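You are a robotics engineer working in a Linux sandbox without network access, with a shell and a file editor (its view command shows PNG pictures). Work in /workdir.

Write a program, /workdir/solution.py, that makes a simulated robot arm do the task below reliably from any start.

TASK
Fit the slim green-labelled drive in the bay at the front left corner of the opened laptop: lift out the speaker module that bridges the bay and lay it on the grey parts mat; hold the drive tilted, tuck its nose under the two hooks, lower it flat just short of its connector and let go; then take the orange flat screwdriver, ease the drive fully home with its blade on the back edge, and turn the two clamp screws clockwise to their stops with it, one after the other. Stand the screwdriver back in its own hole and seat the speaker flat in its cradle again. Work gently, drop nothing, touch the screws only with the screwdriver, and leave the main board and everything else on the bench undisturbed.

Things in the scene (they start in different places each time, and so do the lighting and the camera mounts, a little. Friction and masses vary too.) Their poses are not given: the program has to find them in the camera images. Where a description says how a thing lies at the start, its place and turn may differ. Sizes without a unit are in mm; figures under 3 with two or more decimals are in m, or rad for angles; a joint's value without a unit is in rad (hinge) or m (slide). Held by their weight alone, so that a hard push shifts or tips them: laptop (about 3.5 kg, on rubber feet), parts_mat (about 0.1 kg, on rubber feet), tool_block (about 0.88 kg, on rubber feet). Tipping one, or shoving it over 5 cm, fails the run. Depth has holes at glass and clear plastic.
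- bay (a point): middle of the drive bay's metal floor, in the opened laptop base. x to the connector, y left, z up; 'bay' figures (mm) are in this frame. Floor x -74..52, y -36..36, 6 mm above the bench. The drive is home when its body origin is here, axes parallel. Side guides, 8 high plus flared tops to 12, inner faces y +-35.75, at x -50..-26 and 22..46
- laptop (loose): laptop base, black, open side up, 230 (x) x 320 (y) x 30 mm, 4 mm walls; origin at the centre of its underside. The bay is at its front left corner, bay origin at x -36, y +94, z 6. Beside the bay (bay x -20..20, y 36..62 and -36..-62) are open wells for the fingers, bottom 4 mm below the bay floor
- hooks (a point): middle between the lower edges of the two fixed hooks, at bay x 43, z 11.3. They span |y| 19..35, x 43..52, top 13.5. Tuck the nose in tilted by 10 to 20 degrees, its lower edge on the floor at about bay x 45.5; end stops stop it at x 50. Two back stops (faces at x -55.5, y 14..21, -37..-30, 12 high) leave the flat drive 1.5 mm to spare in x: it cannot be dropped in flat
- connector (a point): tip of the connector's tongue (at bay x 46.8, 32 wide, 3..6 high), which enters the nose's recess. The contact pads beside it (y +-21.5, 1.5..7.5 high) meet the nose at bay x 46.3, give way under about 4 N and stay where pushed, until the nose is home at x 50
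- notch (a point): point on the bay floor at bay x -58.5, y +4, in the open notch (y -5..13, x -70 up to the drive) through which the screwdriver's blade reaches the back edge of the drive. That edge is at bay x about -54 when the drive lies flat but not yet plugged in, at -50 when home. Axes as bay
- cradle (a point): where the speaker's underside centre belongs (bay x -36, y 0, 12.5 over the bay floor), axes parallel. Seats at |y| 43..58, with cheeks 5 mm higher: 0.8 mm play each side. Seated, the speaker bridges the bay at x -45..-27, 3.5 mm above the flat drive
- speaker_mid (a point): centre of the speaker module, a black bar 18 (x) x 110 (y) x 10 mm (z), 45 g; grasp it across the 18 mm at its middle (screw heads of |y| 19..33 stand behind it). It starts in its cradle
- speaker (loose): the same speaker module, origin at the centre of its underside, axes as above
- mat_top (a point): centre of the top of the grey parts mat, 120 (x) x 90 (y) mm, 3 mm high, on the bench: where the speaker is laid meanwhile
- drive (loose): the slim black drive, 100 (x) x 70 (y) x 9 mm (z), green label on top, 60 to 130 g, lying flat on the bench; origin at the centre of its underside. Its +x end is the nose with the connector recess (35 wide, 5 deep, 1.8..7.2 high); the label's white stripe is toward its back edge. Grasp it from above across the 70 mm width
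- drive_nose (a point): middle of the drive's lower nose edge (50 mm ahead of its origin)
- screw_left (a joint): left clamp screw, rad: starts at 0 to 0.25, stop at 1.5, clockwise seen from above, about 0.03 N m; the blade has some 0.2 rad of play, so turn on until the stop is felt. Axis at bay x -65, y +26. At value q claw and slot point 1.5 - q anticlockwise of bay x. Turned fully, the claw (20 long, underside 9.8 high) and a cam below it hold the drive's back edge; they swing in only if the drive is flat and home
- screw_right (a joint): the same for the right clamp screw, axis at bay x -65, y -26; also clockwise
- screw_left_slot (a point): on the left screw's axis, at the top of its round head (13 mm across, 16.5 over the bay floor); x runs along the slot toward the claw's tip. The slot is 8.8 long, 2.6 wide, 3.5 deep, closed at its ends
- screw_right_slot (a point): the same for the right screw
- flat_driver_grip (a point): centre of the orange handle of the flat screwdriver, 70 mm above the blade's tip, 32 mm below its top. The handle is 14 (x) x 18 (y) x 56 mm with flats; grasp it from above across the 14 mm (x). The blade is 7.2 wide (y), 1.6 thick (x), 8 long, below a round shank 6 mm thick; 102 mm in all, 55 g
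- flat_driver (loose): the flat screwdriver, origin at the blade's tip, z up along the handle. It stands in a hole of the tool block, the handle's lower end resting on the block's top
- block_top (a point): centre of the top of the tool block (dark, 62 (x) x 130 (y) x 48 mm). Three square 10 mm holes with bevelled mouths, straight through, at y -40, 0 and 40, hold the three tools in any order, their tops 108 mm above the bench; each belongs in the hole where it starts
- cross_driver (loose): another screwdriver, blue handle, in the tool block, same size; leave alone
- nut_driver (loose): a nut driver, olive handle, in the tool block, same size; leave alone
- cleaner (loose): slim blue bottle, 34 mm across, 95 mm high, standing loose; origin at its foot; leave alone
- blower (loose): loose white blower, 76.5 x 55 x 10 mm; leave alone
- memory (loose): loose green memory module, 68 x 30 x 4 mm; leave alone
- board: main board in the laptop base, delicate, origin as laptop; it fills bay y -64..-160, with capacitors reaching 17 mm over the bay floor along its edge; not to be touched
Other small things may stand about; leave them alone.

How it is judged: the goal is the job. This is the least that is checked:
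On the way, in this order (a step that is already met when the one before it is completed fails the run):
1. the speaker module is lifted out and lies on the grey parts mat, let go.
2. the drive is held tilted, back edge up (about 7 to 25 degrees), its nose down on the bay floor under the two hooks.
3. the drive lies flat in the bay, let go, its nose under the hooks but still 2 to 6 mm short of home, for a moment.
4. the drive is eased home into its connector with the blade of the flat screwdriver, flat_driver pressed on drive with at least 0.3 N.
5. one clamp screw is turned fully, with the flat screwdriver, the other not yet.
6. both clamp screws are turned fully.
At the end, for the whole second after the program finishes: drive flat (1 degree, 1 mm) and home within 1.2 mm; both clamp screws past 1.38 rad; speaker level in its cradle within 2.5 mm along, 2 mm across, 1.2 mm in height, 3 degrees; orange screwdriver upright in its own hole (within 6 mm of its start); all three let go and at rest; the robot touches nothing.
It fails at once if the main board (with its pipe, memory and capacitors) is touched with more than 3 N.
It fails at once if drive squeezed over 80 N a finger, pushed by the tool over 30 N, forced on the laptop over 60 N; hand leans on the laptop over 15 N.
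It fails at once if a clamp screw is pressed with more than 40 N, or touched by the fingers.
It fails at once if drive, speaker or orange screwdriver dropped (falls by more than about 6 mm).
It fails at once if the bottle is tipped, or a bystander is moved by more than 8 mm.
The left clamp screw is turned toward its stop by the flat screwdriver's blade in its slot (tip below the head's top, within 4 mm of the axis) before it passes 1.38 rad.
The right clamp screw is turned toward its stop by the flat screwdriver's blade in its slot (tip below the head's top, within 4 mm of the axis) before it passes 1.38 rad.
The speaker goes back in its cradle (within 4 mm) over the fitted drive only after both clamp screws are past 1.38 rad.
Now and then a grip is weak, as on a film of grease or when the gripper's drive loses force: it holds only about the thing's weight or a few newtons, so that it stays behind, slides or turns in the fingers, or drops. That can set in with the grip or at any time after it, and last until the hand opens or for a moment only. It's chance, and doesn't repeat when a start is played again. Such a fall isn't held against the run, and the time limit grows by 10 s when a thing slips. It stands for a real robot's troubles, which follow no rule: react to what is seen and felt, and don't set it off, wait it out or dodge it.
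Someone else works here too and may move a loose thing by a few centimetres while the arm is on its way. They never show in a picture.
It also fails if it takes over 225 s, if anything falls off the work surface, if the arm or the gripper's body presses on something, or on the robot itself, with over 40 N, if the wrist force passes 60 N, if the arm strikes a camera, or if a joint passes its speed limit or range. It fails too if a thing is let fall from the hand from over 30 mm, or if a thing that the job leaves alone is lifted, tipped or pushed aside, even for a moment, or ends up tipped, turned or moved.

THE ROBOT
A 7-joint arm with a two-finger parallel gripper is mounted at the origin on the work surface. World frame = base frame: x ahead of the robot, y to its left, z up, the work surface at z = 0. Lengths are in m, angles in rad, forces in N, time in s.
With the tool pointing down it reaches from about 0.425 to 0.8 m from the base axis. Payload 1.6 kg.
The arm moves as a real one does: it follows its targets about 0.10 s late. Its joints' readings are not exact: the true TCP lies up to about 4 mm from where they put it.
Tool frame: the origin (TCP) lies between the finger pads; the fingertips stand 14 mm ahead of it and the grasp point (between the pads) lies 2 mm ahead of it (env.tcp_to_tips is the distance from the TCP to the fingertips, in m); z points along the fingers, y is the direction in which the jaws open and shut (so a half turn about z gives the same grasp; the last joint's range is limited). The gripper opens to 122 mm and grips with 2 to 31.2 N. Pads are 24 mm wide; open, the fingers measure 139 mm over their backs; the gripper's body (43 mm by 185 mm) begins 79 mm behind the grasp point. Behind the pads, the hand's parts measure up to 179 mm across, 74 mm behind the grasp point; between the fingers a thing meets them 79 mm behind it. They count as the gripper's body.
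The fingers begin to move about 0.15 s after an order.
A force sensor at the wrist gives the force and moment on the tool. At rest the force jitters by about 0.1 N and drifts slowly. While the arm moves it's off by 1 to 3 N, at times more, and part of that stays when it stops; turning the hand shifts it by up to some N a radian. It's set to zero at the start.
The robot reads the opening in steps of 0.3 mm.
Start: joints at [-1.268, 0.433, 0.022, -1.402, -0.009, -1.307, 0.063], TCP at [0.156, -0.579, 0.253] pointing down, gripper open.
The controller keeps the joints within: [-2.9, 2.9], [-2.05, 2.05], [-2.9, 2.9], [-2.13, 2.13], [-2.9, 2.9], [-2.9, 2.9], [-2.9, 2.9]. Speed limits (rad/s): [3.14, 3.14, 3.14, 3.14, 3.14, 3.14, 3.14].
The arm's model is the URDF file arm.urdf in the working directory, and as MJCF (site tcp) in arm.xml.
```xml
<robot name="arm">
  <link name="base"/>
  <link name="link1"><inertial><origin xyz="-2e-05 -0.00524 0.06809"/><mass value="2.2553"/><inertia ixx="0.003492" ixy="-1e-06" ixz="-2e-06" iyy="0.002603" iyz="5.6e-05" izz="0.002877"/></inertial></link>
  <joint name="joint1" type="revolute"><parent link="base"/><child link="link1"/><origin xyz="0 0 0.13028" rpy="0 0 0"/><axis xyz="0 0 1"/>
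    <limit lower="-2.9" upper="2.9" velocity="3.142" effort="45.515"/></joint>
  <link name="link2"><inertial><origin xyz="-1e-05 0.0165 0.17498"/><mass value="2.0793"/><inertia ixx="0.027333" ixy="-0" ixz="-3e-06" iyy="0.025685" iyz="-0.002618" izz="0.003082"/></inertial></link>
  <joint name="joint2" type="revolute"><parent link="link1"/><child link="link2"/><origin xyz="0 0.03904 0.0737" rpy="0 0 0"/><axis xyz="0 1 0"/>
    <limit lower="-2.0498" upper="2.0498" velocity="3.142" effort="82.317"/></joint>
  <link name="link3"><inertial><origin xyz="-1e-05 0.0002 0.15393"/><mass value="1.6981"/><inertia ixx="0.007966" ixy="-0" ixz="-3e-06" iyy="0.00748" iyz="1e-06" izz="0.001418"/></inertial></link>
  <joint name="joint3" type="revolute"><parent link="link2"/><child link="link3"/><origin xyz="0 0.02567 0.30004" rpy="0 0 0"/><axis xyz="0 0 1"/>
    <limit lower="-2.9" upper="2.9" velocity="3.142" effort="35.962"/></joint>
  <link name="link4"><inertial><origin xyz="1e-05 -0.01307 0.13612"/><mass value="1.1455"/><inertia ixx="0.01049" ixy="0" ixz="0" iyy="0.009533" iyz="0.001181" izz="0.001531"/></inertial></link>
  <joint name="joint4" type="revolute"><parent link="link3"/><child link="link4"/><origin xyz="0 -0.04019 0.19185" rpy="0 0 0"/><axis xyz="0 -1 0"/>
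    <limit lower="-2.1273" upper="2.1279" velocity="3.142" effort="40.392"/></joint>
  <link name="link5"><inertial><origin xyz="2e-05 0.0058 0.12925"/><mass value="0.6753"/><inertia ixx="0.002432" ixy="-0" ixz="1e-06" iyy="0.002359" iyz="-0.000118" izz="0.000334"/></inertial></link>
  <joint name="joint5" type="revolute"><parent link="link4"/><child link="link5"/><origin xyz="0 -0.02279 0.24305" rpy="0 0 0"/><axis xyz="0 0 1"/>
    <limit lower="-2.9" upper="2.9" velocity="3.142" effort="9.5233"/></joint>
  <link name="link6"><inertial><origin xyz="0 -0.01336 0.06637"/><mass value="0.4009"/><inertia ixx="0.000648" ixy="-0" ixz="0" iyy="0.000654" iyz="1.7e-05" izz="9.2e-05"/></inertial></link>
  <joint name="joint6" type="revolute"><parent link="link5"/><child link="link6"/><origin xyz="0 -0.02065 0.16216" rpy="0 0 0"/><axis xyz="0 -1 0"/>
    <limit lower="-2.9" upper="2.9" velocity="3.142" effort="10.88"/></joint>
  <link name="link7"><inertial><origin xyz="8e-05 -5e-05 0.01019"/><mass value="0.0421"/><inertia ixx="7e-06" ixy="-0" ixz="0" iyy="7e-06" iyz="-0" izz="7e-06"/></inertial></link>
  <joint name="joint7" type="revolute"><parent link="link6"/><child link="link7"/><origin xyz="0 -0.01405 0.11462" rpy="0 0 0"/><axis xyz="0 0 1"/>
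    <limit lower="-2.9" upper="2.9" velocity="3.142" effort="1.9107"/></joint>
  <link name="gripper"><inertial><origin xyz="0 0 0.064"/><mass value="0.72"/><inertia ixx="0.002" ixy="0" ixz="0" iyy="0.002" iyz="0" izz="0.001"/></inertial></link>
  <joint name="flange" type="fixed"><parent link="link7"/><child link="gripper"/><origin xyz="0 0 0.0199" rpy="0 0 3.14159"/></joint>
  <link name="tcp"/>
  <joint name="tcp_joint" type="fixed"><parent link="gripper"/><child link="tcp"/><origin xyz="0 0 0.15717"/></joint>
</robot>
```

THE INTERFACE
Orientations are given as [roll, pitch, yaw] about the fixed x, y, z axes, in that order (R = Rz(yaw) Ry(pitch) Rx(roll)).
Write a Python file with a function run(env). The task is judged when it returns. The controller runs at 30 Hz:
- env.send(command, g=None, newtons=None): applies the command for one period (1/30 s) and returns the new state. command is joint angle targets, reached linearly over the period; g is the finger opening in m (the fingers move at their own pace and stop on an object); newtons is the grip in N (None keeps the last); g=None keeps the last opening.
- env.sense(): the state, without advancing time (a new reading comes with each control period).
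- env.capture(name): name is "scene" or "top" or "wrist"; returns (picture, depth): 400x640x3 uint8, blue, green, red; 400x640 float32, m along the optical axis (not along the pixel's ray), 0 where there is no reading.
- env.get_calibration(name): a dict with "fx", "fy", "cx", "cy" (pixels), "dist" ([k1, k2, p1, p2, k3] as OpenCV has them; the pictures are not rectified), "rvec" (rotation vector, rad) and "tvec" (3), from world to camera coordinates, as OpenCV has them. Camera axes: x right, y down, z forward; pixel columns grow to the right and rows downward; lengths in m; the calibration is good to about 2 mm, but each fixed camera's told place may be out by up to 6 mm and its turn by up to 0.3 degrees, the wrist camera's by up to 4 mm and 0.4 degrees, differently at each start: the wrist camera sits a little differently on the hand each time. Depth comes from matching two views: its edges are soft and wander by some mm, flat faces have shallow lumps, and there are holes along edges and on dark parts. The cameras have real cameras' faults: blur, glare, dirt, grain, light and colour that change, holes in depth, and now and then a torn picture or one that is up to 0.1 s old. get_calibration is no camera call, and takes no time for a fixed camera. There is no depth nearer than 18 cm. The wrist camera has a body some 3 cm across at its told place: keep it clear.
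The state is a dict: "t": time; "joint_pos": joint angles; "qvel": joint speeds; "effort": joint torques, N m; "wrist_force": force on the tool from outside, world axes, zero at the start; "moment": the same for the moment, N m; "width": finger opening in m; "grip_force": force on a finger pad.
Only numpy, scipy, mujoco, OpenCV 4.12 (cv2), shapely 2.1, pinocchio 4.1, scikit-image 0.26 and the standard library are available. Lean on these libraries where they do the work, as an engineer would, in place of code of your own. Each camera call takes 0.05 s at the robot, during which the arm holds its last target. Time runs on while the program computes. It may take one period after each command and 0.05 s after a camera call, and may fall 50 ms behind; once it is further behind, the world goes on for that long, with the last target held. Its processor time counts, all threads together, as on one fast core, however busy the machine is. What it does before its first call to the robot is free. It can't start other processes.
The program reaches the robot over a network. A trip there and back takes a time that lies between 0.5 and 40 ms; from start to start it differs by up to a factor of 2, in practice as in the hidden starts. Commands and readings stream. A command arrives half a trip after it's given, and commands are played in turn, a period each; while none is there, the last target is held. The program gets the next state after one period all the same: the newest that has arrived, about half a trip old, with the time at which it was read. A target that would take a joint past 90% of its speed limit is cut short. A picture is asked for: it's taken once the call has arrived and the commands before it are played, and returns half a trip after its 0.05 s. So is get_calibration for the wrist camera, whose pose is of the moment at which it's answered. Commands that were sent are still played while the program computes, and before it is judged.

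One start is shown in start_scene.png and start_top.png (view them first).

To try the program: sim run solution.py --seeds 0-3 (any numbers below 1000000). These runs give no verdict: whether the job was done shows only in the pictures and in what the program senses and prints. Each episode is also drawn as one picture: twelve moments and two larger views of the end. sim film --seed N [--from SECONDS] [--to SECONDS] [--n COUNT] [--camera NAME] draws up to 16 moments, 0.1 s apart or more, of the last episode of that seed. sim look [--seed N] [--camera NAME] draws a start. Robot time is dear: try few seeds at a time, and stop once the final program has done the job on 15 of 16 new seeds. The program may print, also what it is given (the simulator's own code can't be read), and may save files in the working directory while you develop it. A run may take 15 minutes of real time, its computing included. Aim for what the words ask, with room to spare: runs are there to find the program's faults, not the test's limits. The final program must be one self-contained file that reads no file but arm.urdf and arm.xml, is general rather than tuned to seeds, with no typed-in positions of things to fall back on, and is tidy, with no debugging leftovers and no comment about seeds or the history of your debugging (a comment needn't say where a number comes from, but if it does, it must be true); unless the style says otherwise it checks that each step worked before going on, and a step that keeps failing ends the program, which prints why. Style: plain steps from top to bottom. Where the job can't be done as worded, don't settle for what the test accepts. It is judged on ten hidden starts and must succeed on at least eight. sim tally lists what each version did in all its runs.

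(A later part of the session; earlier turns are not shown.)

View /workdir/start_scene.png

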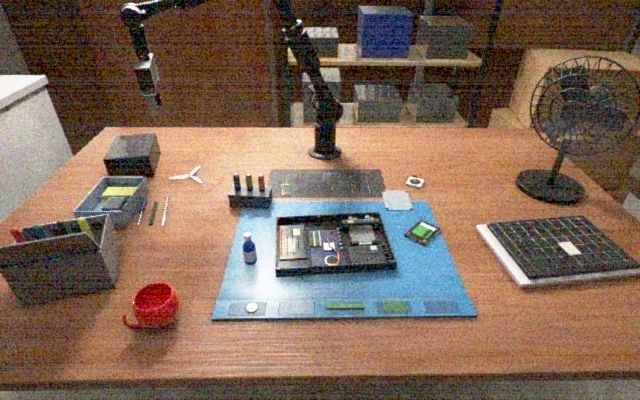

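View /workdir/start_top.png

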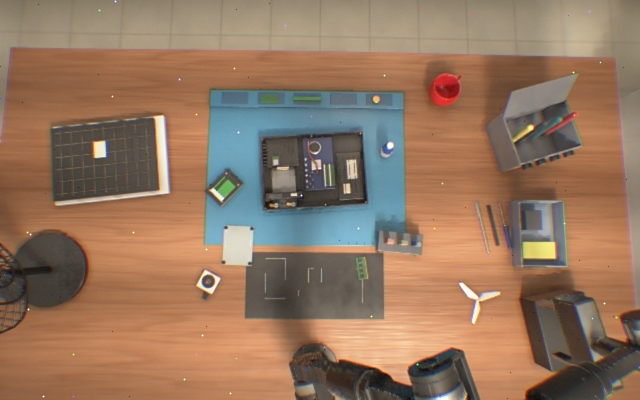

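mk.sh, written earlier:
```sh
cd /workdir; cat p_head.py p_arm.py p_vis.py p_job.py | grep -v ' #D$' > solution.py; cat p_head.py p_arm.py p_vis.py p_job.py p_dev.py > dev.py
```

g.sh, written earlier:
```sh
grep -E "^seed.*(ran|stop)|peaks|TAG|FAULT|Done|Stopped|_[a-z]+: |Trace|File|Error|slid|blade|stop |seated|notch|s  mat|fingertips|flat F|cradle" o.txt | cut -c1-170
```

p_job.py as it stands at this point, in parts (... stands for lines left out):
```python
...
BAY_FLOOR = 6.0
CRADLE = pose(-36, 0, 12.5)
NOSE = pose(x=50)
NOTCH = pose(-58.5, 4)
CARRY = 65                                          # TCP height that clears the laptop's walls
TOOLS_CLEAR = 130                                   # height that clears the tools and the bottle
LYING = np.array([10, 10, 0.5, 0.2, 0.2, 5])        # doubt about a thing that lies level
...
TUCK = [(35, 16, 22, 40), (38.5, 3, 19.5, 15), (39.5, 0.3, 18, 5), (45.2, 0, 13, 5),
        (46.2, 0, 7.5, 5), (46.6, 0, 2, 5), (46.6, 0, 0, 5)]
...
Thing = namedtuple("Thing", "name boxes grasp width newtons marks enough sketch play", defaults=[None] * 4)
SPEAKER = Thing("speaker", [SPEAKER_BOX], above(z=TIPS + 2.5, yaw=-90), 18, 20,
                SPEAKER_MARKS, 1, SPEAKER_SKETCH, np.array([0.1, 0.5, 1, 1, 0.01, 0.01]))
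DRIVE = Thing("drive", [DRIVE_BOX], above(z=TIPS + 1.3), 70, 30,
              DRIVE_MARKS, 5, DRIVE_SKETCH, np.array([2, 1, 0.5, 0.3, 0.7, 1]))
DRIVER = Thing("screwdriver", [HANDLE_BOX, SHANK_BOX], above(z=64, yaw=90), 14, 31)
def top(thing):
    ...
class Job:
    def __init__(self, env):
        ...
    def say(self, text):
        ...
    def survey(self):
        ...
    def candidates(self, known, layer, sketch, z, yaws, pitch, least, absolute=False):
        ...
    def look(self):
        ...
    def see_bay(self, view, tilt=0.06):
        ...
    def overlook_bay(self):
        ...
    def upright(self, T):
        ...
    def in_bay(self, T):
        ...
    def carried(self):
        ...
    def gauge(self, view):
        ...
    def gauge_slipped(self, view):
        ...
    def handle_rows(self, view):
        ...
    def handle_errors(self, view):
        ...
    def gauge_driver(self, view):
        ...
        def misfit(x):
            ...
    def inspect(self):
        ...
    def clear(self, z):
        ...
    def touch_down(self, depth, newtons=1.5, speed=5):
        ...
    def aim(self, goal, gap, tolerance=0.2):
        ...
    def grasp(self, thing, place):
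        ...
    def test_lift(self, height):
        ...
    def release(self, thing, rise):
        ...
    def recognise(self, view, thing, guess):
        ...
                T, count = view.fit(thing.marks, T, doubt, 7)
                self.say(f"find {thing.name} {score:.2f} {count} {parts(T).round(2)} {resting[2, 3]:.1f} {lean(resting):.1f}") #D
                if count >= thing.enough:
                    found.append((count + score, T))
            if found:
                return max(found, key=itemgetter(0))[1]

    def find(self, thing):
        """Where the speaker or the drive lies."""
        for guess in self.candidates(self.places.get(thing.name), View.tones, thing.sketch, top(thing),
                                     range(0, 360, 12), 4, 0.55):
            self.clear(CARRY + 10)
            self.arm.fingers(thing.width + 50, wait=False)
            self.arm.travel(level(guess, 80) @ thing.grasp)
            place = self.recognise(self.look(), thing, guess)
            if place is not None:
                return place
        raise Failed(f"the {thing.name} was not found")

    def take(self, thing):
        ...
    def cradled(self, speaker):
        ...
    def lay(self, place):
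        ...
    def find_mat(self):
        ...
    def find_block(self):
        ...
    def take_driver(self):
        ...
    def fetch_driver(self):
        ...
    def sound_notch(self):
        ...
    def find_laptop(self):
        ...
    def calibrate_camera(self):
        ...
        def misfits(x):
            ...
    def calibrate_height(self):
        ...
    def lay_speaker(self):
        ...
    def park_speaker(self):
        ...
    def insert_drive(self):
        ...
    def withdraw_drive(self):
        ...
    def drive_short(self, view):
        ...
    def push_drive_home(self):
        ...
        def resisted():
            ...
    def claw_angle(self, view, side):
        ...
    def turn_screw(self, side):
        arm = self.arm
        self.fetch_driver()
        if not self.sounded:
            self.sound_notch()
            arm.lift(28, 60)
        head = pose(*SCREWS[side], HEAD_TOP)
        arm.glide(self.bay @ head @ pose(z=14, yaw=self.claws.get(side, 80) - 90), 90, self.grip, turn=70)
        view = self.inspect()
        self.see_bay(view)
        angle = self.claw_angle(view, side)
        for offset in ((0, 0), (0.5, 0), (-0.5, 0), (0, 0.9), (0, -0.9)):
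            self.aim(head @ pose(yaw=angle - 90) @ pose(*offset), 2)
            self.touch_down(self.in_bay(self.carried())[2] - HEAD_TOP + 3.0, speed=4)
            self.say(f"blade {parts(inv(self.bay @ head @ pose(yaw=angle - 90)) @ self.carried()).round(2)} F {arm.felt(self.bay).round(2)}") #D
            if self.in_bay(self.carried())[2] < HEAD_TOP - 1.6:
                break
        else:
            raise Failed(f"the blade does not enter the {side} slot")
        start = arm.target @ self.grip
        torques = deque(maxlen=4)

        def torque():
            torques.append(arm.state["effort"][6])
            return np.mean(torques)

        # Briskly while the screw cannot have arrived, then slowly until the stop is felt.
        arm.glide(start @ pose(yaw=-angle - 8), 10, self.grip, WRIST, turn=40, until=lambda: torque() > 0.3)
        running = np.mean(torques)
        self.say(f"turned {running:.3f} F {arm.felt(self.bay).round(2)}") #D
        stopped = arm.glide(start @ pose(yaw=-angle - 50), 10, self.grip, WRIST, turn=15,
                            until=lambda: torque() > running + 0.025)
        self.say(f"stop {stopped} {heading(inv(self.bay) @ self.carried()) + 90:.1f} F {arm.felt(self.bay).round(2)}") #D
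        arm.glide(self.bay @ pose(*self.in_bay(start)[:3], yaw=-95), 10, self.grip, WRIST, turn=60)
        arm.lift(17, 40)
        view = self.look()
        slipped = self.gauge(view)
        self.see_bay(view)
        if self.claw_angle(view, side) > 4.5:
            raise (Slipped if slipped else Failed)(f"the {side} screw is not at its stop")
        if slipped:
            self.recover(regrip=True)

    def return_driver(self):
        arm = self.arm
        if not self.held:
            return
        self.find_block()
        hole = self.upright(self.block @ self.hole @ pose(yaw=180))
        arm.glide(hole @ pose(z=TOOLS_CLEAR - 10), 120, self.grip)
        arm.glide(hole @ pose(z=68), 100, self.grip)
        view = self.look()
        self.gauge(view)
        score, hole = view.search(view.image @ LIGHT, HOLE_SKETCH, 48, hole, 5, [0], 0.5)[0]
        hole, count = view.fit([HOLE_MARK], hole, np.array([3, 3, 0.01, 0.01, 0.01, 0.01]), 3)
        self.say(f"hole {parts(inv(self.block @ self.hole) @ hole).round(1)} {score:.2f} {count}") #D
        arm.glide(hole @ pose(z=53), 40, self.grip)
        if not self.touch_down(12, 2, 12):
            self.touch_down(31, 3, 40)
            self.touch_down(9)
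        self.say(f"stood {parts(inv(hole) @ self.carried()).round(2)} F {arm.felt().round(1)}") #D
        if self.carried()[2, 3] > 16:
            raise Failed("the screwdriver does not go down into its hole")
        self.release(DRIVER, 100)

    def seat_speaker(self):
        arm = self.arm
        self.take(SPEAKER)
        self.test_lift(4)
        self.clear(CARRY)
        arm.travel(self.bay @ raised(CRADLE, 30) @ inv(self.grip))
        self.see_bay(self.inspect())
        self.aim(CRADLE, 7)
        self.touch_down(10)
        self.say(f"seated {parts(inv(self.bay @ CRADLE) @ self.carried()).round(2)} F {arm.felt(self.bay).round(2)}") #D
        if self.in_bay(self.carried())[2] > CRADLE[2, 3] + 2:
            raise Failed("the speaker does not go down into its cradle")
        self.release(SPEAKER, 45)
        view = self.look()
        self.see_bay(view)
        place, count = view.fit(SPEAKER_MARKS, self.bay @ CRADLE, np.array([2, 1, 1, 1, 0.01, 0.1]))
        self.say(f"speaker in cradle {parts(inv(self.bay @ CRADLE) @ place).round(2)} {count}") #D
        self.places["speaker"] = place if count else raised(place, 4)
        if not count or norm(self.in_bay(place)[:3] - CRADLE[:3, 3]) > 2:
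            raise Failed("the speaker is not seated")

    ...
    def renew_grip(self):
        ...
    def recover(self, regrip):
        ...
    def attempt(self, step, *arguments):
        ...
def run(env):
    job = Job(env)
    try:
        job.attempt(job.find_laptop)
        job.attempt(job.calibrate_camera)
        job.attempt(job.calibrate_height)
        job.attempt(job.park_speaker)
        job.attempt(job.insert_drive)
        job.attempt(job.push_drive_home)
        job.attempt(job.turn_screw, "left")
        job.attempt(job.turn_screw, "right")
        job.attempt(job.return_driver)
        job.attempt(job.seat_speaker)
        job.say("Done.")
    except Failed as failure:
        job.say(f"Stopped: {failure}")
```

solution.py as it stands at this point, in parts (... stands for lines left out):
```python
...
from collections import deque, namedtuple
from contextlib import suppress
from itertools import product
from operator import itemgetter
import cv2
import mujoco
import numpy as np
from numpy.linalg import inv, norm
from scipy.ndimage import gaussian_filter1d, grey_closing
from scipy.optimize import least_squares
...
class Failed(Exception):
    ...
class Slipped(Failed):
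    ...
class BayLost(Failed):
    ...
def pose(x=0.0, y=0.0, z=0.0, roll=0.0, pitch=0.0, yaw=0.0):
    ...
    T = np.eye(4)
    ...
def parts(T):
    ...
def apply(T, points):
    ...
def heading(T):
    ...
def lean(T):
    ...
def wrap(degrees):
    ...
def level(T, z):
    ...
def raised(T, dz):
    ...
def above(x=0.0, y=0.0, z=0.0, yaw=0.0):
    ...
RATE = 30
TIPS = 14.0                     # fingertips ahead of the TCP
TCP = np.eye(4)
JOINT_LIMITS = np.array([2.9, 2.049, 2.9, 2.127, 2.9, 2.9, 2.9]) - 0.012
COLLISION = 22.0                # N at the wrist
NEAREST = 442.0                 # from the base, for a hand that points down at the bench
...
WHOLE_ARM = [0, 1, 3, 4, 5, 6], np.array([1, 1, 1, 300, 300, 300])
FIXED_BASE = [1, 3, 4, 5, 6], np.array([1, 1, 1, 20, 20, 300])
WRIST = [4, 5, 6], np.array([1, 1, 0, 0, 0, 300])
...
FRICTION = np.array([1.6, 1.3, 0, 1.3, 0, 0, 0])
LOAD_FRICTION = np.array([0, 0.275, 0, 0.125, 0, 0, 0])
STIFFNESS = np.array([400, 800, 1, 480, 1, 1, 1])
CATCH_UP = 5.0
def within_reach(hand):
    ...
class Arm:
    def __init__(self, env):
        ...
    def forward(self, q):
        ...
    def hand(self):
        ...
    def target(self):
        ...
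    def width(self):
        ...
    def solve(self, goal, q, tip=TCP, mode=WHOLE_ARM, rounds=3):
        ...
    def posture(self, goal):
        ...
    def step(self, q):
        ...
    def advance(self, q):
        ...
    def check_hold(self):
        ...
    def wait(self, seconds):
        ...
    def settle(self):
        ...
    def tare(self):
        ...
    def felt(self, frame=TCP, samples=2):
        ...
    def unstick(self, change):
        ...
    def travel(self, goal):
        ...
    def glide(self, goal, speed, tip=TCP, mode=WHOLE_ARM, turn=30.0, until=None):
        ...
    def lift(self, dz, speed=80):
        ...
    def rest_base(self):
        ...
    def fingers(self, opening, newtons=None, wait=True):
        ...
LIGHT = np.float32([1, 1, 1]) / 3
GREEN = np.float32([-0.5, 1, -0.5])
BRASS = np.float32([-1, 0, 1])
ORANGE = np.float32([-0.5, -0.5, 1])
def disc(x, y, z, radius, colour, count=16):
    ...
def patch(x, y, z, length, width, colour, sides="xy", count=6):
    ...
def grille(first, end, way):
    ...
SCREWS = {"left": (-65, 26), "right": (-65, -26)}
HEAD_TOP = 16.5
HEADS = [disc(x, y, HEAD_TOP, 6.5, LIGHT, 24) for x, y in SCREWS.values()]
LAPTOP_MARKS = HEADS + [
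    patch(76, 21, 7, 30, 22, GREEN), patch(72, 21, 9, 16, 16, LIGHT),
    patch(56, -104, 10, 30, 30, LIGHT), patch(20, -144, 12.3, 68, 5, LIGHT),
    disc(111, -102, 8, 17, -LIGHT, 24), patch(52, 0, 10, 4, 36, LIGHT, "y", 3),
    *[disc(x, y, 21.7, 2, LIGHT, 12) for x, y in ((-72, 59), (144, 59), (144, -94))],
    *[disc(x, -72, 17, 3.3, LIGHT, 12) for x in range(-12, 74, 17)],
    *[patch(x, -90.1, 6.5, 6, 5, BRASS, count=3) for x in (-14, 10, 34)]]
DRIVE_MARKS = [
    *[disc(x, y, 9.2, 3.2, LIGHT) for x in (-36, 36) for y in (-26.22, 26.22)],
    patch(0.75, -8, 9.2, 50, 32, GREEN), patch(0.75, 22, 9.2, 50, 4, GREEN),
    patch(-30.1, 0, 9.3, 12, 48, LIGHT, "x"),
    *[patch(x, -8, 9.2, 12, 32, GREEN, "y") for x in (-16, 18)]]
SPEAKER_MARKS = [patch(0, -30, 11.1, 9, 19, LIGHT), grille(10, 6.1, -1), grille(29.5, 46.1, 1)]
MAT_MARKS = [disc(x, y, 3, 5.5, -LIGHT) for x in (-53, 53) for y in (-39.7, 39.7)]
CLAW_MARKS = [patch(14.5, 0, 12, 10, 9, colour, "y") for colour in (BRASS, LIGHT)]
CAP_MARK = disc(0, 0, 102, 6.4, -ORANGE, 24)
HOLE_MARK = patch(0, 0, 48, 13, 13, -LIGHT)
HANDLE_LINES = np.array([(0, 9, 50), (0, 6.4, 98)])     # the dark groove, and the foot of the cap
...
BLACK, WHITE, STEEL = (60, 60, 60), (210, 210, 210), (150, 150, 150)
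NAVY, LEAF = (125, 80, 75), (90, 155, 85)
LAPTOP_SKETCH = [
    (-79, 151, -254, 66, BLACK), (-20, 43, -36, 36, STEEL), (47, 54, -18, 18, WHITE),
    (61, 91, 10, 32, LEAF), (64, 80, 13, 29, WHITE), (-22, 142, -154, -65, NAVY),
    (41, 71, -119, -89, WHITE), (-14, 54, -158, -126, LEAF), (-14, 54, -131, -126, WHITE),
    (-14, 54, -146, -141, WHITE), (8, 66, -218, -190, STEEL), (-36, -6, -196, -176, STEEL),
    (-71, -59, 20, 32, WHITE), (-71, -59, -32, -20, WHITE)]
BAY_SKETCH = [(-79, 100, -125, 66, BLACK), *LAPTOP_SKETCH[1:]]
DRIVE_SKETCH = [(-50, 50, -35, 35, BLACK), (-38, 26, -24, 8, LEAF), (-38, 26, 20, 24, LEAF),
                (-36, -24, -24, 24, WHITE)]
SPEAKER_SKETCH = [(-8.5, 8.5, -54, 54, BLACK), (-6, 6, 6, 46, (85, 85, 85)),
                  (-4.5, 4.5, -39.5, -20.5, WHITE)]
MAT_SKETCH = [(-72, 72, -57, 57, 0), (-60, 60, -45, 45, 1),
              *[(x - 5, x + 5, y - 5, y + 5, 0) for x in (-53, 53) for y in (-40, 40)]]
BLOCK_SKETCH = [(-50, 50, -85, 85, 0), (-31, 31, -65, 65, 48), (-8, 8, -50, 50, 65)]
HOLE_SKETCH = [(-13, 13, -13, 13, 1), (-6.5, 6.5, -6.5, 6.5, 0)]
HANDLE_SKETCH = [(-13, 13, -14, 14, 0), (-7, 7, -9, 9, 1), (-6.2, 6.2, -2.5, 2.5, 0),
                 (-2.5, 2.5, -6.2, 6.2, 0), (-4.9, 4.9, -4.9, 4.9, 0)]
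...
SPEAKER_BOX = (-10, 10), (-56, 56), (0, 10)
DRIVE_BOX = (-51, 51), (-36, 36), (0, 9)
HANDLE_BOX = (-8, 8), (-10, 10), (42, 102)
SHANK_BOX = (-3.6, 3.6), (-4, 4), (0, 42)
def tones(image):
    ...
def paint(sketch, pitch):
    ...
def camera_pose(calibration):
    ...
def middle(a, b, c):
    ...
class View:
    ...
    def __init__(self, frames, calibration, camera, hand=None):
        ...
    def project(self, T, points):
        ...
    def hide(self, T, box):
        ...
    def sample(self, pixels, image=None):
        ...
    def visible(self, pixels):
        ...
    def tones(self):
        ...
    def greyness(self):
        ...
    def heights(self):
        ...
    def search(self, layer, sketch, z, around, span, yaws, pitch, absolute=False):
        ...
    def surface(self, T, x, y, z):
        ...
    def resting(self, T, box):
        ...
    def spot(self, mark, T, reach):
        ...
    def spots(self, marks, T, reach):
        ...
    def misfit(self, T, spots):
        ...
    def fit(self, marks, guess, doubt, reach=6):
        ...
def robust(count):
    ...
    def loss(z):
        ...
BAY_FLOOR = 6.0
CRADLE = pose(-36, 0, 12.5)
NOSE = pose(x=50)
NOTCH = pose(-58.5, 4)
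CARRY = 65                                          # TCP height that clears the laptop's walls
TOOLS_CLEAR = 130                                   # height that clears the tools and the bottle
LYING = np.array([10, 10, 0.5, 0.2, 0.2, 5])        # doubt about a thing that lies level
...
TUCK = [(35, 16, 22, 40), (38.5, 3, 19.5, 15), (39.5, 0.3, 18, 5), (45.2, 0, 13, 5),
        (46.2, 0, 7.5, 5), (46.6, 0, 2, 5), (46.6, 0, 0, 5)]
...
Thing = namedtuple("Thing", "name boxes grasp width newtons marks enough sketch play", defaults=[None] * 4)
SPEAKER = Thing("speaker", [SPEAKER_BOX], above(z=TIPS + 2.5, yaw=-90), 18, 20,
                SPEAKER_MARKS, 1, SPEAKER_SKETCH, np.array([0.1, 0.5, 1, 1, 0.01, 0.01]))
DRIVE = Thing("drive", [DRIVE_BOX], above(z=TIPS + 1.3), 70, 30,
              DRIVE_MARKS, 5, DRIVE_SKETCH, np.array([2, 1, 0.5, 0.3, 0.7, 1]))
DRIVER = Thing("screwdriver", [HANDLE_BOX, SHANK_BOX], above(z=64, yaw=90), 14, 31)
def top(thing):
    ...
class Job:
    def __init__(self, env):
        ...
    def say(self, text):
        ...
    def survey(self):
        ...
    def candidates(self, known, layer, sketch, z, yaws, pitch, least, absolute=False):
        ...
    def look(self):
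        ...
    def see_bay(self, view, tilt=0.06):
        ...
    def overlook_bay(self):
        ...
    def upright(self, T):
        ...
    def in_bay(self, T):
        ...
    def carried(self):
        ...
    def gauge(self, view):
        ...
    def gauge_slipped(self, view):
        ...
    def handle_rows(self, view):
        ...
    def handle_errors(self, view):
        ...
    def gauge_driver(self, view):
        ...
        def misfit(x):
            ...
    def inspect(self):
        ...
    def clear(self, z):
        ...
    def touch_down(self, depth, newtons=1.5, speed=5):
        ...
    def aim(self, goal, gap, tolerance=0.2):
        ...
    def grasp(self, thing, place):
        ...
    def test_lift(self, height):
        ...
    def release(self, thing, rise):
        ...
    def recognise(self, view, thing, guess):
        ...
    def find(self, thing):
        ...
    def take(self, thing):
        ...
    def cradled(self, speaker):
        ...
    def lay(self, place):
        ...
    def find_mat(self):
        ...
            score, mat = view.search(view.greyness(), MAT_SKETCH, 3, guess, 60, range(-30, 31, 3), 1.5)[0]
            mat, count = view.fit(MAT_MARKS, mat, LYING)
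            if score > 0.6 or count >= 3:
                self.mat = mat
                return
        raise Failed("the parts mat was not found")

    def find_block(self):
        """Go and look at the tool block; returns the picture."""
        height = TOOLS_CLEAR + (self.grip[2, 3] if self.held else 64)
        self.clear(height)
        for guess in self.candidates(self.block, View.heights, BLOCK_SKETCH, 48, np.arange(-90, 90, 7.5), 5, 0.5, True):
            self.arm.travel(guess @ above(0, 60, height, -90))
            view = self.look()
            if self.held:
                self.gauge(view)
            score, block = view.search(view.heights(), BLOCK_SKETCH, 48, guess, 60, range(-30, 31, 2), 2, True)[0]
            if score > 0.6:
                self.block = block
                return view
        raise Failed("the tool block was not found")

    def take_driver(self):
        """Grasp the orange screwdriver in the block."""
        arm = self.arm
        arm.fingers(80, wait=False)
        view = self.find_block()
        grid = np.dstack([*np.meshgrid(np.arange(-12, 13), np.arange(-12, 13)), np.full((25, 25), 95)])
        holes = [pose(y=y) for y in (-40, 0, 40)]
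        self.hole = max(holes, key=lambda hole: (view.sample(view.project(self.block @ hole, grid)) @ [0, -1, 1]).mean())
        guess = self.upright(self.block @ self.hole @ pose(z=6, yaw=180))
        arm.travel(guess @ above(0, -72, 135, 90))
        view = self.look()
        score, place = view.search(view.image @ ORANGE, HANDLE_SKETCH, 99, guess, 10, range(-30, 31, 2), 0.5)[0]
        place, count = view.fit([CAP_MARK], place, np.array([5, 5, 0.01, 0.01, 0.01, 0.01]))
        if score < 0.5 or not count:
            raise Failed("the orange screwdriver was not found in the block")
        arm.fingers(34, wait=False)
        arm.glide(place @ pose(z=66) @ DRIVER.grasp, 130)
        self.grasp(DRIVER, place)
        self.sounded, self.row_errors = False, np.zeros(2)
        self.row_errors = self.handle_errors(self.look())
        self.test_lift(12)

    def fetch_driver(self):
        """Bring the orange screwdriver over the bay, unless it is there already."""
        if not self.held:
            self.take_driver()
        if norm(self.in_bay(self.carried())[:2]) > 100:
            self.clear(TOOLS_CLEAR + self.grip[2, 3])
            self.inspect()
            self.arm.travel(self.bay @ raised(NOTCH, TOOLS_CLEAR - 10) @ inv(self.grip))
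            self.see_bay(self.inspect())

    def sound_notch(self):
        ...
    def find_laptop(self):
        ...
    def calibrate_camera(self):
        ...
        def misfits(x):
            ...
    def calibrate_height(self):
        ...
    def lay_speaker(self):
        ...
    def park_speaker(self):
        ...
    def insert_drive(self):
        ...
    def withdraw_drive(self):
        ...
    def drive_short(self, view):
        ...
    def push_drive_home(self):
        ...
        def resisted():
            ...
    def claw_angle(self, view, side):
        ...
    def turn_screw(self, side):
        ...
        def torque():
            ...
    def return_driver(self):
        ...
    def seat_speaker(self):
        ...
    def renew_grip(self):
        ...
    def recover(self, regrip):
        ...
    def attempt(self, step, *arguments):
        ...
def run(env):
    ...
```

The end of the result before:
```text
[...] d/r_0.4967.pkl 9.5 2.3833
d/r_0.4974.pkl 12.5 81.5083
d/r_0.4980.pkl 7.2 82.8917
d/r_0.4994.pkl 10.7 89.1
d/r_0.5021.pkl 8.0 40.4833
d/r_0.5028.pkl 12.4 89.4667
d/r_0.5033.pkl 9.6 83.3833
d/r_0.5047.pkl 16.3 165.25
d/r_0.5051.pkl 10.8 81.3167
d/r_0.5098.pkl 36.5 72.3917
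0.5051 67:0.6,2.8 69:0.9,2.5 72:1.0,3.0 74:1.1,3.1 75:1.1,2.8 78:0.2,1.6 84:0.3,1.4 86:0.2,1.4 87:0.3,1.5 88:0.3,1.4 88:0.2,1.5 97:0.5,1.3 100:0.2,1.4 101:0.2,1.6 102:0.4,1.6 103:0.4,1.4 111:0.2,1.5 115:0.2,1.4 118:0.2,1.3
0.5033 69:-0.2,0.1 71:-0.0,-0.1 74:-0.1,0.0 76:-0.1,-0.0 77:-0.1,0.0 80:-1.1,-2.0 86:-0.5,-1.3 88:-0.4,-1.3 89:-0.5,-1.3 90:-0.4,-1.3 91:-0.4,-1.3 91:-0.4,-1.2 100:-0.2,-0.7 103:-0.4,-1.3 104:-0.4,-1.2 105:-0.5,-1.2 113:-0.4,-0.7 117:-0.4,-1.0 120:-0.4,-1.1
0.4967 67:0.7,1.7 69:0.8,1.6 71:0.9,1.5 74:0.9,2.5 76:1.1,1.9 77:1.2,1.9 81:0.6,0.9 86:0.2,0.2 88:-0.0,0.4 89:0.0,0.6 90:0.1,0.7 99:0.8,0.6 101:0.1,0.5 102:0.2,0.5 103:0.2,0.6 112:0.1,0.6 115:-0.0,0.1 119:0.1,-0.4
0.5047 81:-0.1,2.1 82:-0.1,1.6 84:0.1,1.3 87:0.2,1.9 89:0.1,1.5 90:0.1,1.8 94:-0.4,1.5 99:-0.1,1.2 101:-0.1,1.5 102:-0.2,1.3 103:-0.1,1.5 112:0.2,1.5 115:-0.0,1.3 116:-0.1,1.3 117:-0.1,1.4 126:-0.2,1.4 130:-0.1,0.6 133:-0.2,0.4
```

```bash
cd /workdir; grep -E "s  (hole|stood|tool|seated|speaker in cradle|stop|claw)" o.txt | sort -k3,3 -s| cut -c1-120; python3 -m pyflakes solution.py
```

```text
      93.2 s  claw left 86 85.6
     106.4 s  claw left 0 -0.2
     109.0 s  claw right 78 78.6
     119.3 s  claw right 0 -0.2
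      87.8 s  claw left 76 75.3
      98.7 s  claw left 0 0.2
     101.1 s  claw right 82 81.4
     111.8 s  claw right 0 0.3
      93.1 s  claw left 78 77.9
     104.9 s  claw left 0 -0.2
     107.3 s  claw right 80 80.9
     118.9 s  claw right 0 0.0
      98.8 s  claw left 78 77.7
     110.2 s  claw left 0 0.1
     112.8 s  claw right 76 75.8
     123.7 s  claw right 0 0.3
      85.9 s  claw left 76 75.9
      97.4 s  claw left 0 -0.4
      99.8 s  claw right 76 75.6
     111.4 s  claw right 0 -0.1
     126.4 s  hole [  -0.8    0.8   -0.     0.6    0.5 -180. ] 0.72 1
     118.9 s  hole [   1.3    0.1    0.     0.7    0.  -180. ] 0.73 1
     125.8 s  hole [  -0.     1.1    0.     0.5    0.2 -180. ] 0.63 1
     131.3 s  hole [  0.4  -1.3  -0.   -0.4  -0.5 180. ] 0.86 1
     118.6 s  hole [   0.7    1.5    0.     0.7    0.1 -180. ] 0.57 1
     150.5 s  seated [-0.    0.02  0.69 -0.02  0.19 -0.09] F [-0.35  0.39  3.3  -0.12  0.08 -0.03]
     142.4 s  seated [ 0.38 -0.01  0.02 -0.01 -0.06 -0.01] F [-0.84  0.57  4.89 -0.04  0.13  0.01]
     149.5 s  seated [ 0.64  0.03 -0.39  0.06 -0.06  0.03] F [-0.77 -0.02  5.3  -0.05  0.16  0.  ]
     167.0 s  seated [ 0.52  0.11  0.02  0.02  0.02 -0.02] F [-0.86 -0.08  4.62 -0.06  0.24  0.01]
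     143.5 s  seated [ 0.2   0.03 -1.53  0.38 -0.    0.01] F [-0.81 -0.06  4.16 -0.12  0.16 -0.01]
     152.4 s  speaker in cradle [ 0.16  0.56 -0.17 -0.24  0.    0.  ] 3
     144.3 s  speaker in cradle [ 0.44 -0.08  0.57 -0.01  0.    0.  ] 3
     151.5 s  speaker in cradle [ 0.57  0.16 -0.46  0.05  0.    0.  ] 3
     168.9 s  speaker in cradle [0.61 0.22 0.49 0.53 0.   0.  ] 2
     145.5 s  speaker in cradle [ 0.36 -0.46 -0.69 -0.32  0.    0.  ] 3
     131.5 s  stood [-0.15 -0.16  6.93 -0.05  0.04  0.03] F [-0.1  0.   3.7  0.  -0.   0. ]
     124.0 s  stood [-0.08 -0.13  6.65 -0.06  0.    0.02] F [-0.3  0.3  2.6  0.  -0.   0. ]
     131.1 s  stood [-0.18 -0.21  6.08 -0.05 -0.01  0.05] F [ 0.  -0.5  3.5  0.  -0.   0. ]
     136.4 s  stood [ 0.15  0.08  7.57 -0.05  0.03 -0.  ] F [0.6 0.3 3.4 0.  0.  0. ]
     123.8 s  stood [-0.12 -0.15  6.46 -0.05  0.01  0.04] F [-0.   0.1  4.5  0.1  0.  -0. ]
     104.2 s  stop True -34.0 F [ 1.73  1.39  0.13 -0.05 -0.07  0.02]
     117.1 s  stop True -32.7 F [ 2.2   1.55 -0.15  0.02 -0.02  0.  ]
      96.5 s  stop True -34.2 F [-2.68 -4.47  0.2   0.03  0.02 -0.  ]
     109.6 s  stop True -37.1 F [-2.59 -4.44  0.16  0.04  0.01  0.  ]
     102.7 s  stop True -34.6 F [-3.08  0.59  0.73  0.2   0.14  0.03]
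     116.6 s  stop True -38.0 F [-2.51  0.42  0.42  0.02 -0.03  0.05]
     107.9 s  stop True -35.0 F [-1.48 -0.63  0.18  0.06 -0.1   0.07]
     121.5 s  stop True -35.7 F [-1.25 -0.82  0.08  0.01 -0.06  0.08]
      95.0 s  stop True -37.0 F [-2.95  0.05 -0.47  0.01 -0.02 -0.04]
     109.2 s  stop True -34.5 F [-2.46 -0.27  0.23  0.01  0.01 -0.03]
      67.5 s  tool -40.0 [ 0.9  0.3 -0.   0.  -0.  -6. ] 0.87 1
      62.2 s  tool -40.0 [-0.4 -0.2 -0.  -0.  -0.  -6. ] 0.88 1
      60.9 s  tool -40.0 [0.3 1.5 0.  0.  0.  4. ] 0.88 1
      67.5 s  tool -40.0 [-0.5 -0.1  0.   0.   0.   0. ] 0.89 1
      73.0 s  tool -40.0 [-0.7  2.   0.  -0.  -0.  -4. ] 0.85 1
      60.6 s  tool 0.0 [-0.6  0.2  0.  -0.   0.   2. ] 0.89 1
solution.py:1136:9: local variable 'stopped' is assigned to but never used
```

```bash
cd /workdir; cat > e2.py <<'E'
from ed import *
cut('p_job.py','    def take_driver(self):','    def fetch_driver(self):','''    def see_driver(self):
        """The pose of the orange screwdriver, standing in its hole."""
        guess = self.upright(self.block @ self.hole @ pose(z=6, yaw=180))
        self.arm.travel(guess @ above(0, -72, 135, 90))
        view = self.look()
        score, place = view.search(view.image @ ORANGE, HANDLE_SKETCH, 99, guess, 10, range(-30, 31, 2), 0.5)[0]
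        place, count = view.fit([CAP_MARK], place, np.array([5, 5, 0.01, 0.01, 0.01, 0.01]))
        self.say(f"tool {self.hole[1, 3]} {parts(inv(guess) @ place).round(1)} {score:.2f} {count}") #D
        if score < 0.5 or not count:
            raise Failed("the orange screwdriver does not stand in its hole")
        return place

    def take_driver(self):
        """Grasp the orange screwdriver in the block."""
        arm = self.arm
        arm.fingers(80, wait=False)
        view = self.find_block()
        if self.hole is None:
            grid = np.dstack([*np.meshgrid(np.arange(-12, 13), np.arange(-12, 13)), np.full((25, 25), 95)])
            self.hole = max((pose(y=y) for y in (-40, 0, 40)),
                            key=lambda hole: (view.sample(view.project(self.block @ hole, grid)) @ ORANGE).mean())
        place = self.see_driver()
        arm.fingers(34, wait=False)
        arm.glide(place @ pose(z=66) @ DRIVER.grasp, 130)
        self.grasp(DRIVER, place)
        self.sounded, self.row_errors = False, np.zeros(2)
        self.row_errors = self.handle_errors(self.look())
        self.test_lift(12)

''')
E
cp p_job.py p_job.bak; cat ed.py; grep -n "def find_block" -A16 p_job.py | head -5; wc -l solution.py
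```

```text
def sub(fn,*pairs):
    s=open(fn).read()
    for a,b in zip(pairs[::2],pairs[1::2]):
        assert s.count(a)==1,(s.count(a),a)
        s=s.replace(a,b)
    open(fn,'w').write(s)
def cut(fn,a,b,new):
    s=open(fn).read(); i=s.index(a); j=s.index(b,i); open(fn,'w').write(s[:i]+new+s[j:])
336:    def find_block(self):
337-        """Go and look at the tool block; returns the picture."""
338-        height = TOOLS_CLEAR + (self.grip[2, 3] if self.held else 64)
339-        self.clear(height)
340-        for guess in self.candidates(self.block, View.heights, BLOCK_SKETCH, 48, np.arange(-90, 90, 7.5), 5, 0.5, True):
1255 solution.py
```

```bash
cd /workdir; python3 - <<'E'
s=open('e2.py').read()
s=s.replace('''        if self.hole is None:
            grid = np.dstack([*np.meshgrid(np.arange(-12, 13), np.arange(-12, 13)), np.full((25, 25), 95)])
            self.hole = max((pose(y=y) for y in (-40, 0, 40)),
                            key=lambda hole: (view.sample(view.project(self.block @ hole, grid)) @ ORANGE).mean())
''','''        grid = np.dstack([*np.meshgrid(np.arange(-12, 13), np.arange(-12, 13)), np.full((25, 25), 95)])
        self.hole = max((pose(y=y) for y in (-40, 0, 40)),
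                        key=lambda hole: (view.sample(view.project(self.block @ hole, grid)) @ [0, -1, 1]).mean())
''')
exec(s)
sub('p_job.py','''        arm = self.arm
        if not self.held:
            return
        self.find_block()
''','''        arm = self.arm
        self.find_block()
''','''        score, hole = view.search(view.image @ LIGHT, HOLE_SKETCH, 48, hole, 5, [0], 0.5)[0]
        hole, count = view.fit([HOLE_MARK], hole, np.array([3, 3, 0.01, 0.01, 0.01, 0.01]), 3)
        self.say(f"hole {parts(inv(self.block @ self.hole) @ hole).round(1)} {score:.2f} {count}") #D
''','''        score, hole = view.search(view.image @ LIGHT, HOLE_SKETCH, 48, hole, 5, [0], 0.5)[0]
        hole, count = view.fit([HOLE_MARK], hole, np.array([3, 3, 0.01, 0.01, 0.01, 0.01]), 3)
        self.say(f"hole {parts(inv(self.block @ self.hole) @ hole).round(1)} {score:.2f} {count}") #D
        if score < 0.3 and not count:
            raise Failed("the screwdriver's hole is not to be seen")
''','''        self.release(DRIVER, 100)

''','''        self.release(DRIVER, 75)

    def stow_driver(self):
        if self.held:
            self.return_driver()
        else:
            self.find_block()
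        self.see_driver()

''','job.attempt(job.return_driver)','job.attempt(job.stow_driver)',
'''        stopped = arm.glide(start @ pose(yaw=-angle - 50), 10, self.grip, WRIST, turn=15,
                            until=lambda: torque() > running + 0.025)
        self.say(f"stop {stopped} ''','''        arm.glide(start @ pose(yaw=-angle - 50), 10, self.grip, WRIST, turn=15,
                  until=lambda: torque() > running + 0.025)
        self.say(f"stop ''')
E
grep -n "def seat_speaker" -A4 p_job.py;  grep -n "def find(self" -A9 p_job.py
```

```text
631:    def seat_speaker(self):
632-        arm = self.arm
633-        self.take(SPEAKER)
634-        self.test_lift(4)
635-        self.clear(CARRY)
267:    def find(self, thing):
268-        """Where the speaker or the drive lies."""
269-        for guess in self.candidates(self.places.get(thing.name), View.tones, thing.sketch, top(thing),
270-                                     range(0, 360, 12), 4, 0.55):
271-            self.clear(CARRY + 10)
272-            self.arm.fingers(thing.width + 50, wait=False)
273-            self.arm.travel(level(guess, 80) @ thing.grasp)
274-            place = self.recognise(self.look(), thing, guess)
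275-            if place is not None:
276-                return place
```

```bash
cd /workdir; python3 - <<'E'
from ed import *
sub('p_job.py','''            self.find_block()
        self.see_driver()
''','''            self.find_block()
        self.see_driver()
        self.clear(TOOLS_CLEAR + 45)
''')
E
sh mk.sh; python3 -m pyflakes solution.py; sim run dev.py --seeds 9,14,15,16 > o.txt; grep -E "^seed.*(ran|stop)|peaks|TAG|FAULT|Done|Stopped|_[a-z]+: |Trace|File|Error|slid|tool|hole" o.txt | cut -c1-170
```

```text
seed 9: ran (148.3 s, 1.88 s of it while the program computed)
  peaks (forces smoothed over 0.04 s; joint_speed as a share of its limit): {'wrist_N': 7.75, 'joint_speed': 0.74}; upsets: ['parts_mat was moved 22 mm at 21.5 s']
    TAG 0.5098
      61.5 s  tool -40.0 [-0.3  1.   0.   0.   0.   4. ] 0.88 1
     118.5 s  hole [   0.5    0.2    0.     0.6    0.3 -180. ] 0.64 1
     126.9 s  tool -40.0 [-0.6 -0.7  0.   0.   0.   0. ] 0.89 1
     146.8 s  Done.
seed 14: ran (144.99 s, 1.61 s of it while the program computed)
  peaks (forces smoothed over 0.04 s; joint_speed as a share of its limit): {'wrist_N': 7.61, 'joint_speed': 0.73}
    TAG 0.4783
      59.3 s  tool -40.0 [-0.9 -0.2 -0.  -0.  -0.   2. ] 0.88 1
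     116.2 s  hole [   1.9   -1.1    0.     0.3    0.5 -180. ] 0.80 1
     125.2 s  tool -40.0 [-1.2  1.   0.   0.   0.   0. ] 0.87 1
     143.6 s  Done.
seed 15: ran (147.41 s, 2.07 s of it while the program computed)
  peaks (forces smoothed over 0.04 s; joint_speed as a share of its limit): {'wrist_N': 7.5, 'joint_speed': 0.69}
    TAG 0.4880
      59.0 s  tool 0.0 [ 0.1  0.3  0.  -0.   0.   2. ] 0.88 1
     117.2 s  hole [   0.3   -0.2    0.     0.8    0.4 -180. ] 0.72 1
     126.2 s  tool 0.0 [-0.3  0.1  0.   0.   0.   0. ] 0.87 1
     145.9 s  Done.
seed 16: ran (146.65 s, 1.98 s of it while the program computed)
  peaks (forces smoothed over 0.04 s; joint_speed as a share of its limit): {'wrist_N': 8.22, 'joint_speed': 0.71}; upsets: ['parts_mat was moved 20 mm at 21.3 s']
    TAG 0.5067
      60.7 s  tool 40.0 [ 0.4  0.8  0.  -0.   0.  -4. ] 0.86 1
     117.4 s  hole [   0.1   -0.2    0.     0.6    0.2 -180. ] 0.60 1
     125.6 s  tool 40.0 [-0.2 -0.3  0.   0.   0.   0. ] 0.88 1
     145.1 s  Done.
```

```bash
cd /workdir; cat > p_weak.py <<'E'

WEAK={'0.4783':14,'0.4880':25,'0.5067':40}
_run2=run
def run(env):
    tag='%.4f'%env.get_calibration('top')['tvec'][1]
    S=dict(t0=None,done=False,on=False,t=0)
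    class E:
        def __getattr__(s,k): return getattr(env,k)
        def send(s,q,g=None,n=None):
            if n==31 and g==0 and S['t0'] is None: S['t0']=S['t']
            if S['t0'] and not S['done'] and S['t']-S['t0']>WEAK[tag]: S['done']=S['on']=True; print('FAULT weak',S['t'])
            if S['on'] and g>0: S['on']=False; print('FAULT over',S['t'])
            st=dict(env.send(q,g,2 if S['on'] else n)); S['t']=st['t']
            if S['on']: st['grip_force']=31.0
            return st
    _run2(E())
E
cat dev.py p_weak.py > devf.py; sim run devf.py --seeds 14,15,16 > o.txt; sh g.sh
```

```text
seed 14: ran (230.71 s, 2.8 s of it while the program computed)
  peaks (forces smoothed over 0.04 s; joint_speed as a share of its limit): {'wrist_N': 7.56, 'joint_speed': 0.74}
    TAG 0.4783
      13.4 s  fingertips 0.59 F [-0.3  0.4  3.2  0.   0.   0. ]
      22.5 s  mat [560.6 314.9  -0.9   0.2  -0.2  -0.3] 0.96 4
      51.4 s  flat F [-4.26  0.64  5.21  0.27  0.97  0.  ]
    FAULT weak 77.6583
      77.9 s  notch -0.53 [-1.54 -1.48]
      83.2 s  push_drive_home: the drive is not home
      88.5 s  notch 1.01 [-0.78 -1.  ]
      93.8 s  push_drive_home: the drive is not home
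    FAULT over 107.2583
     133.4 s  notch -0.96 [-1.18 -0.61]
     146.2 s  blade [ 0.   -0.02 -2.98 -0.09  0.08 -0.02] F [ 0.38  0.18  0.22 -0.    0.01 -0.  ]
     150.8 s  stop -34.5 F [-0.59  0.4   0.65  0.16  0.19  0.05]
     159.9 s  blade [ 0.04 -0.32 -2.97 -0.04 -0.01 -0.04] F [ 0.07  0.03 -0.51 -0.   -0.01 -0.  ]
     164.5 s  stop -33.5 F [-1.67 -0.18  0.72  0.11  0.32  0.05]
     195.3 s  seat_speaker: the speaker has moved in the fingers
     205.3 s  seat_speaker: the speaker has moved in the fingers
     207.5 s  mat [560.7 315.   -0.9   0.3  -0.2  -0.3] 0.96 3
     227.2 s  seated [-0.01  0.18  0.88  0.08  0.08 -0.02] F [-0.13 -0.23  3.21 -0.1   0.05 -0.02]
     229.1 s  speaker in cradle [0.01 0.62 0.11 0.06 0.   0.  ] 3
     229.1 s  Done.
seed 15: ran (144.24 s, 2.28 s of it while the program computed)
  peaks (forces smoothed over 0.04 s; joint_speed as a share of its limit): {'wrist_N': 7.71, 'joint_speed': 0.7}
    TAG 0.4880
      13.9 s  fingertips -1.24 F [-0.2  0.5  3.5  0.   0.  -0. ]
      23.1 s  mat [634.4 333.8  -0.8   0.3  -0.3   8.4] 0.84 4
      51.1 s  flat F [-4.52 -0.05  4.38  0.22  1.   -0.04]
      77.4 s  notch -0.42 [0.01 0.46]
    FAULT weak 88.425
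      88.7 s  blade [ 0.12 -0.14 -2.98 -0.02 -0.01 -0.04] F [-0.23 -0.07 -0.32  0.   -0.01 -0.  ]
      93.8 s  stop -37.1 F [ 0.62  3.15 -0.86  0.12 -0.02 -0.01]
     102.2 s  blade [ 0.21 -0.16 -2.96  0.01 -0.02 -0.03] F [-0.55 -0.05  0.11  0.01 -0.01  0.02]
     106.9 s  stop -36.0 F [-0.06  2.59  0.01  0.05  0.05 -0.01]
    FAULT over 120.9833
     140.8 s  seated [ 0.21  0.17  1.1   0.06 -0.   -0.04] F [-1.02 -0.11  3.44 -0.19  0.12 -0.04]
     142.7 s  speaker in cradle [ 0.27  0.98 -0.33  0.38  0.    0.  ] 3
     142.7 s  Done.
seed 16: ran (146.49 s, 1.95 s of it while the program computed)
  peaks (forces smoothed over 0.04 s; joint_speed as a share of its limit): {'wrist_N': 7.71, 'joint_speed': 0.71}; upsets: ['parts_mat was moved 20 mm at 21.3 s']
    TAG 0.5067
      14.0 s  fingertips -0.71 F [ 0.3  0.1  3.7  0.   0.  -0. ]
      23.1 s  mat [640.8 338.6  -0.2   0.2  -0.2  10.6] 0.87 4
      52.9 s  flat F [-4.27 -0.59  6.7   0.09  1.01  0.01]
      79.0 s  notch -1.06 [0.49 0.58]
      90.2 s  blade [ 0.19 -0.28 -2.95  0.02  0.01  0.01] F [ 0.66 -0.05 -0.2  -0.   -0.02  0.01]
      95.1 s  stop -39.1 F [-0.49 -2.83  0.13  0.02  0.16 -0.01]
     103.4 s  blade [-0.03  0.11 -2.96 -0.01 -0.01  0.01] F [ 0.29 -0.18 -0.5   0.01 -0.01 -0.  ]
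    FAULT weak 105.1333
     108.5 s  stop -40.1 F [ 0.82 -3.46  0.15 -0.12 -0.06 -0.03]
    FAULT over 123.1167
     143.1 s  seated [ 0.34 -0.02  0.01  0.18 -0.01  0.03] F [-0.94 -0.07  4.63 -0.02  0.16 -0.  ]
     145.1 s  speaker in cradle [0.38 0.15 0.24 0.25 0.   0.  ] 2
     145.1 s  Done.
```

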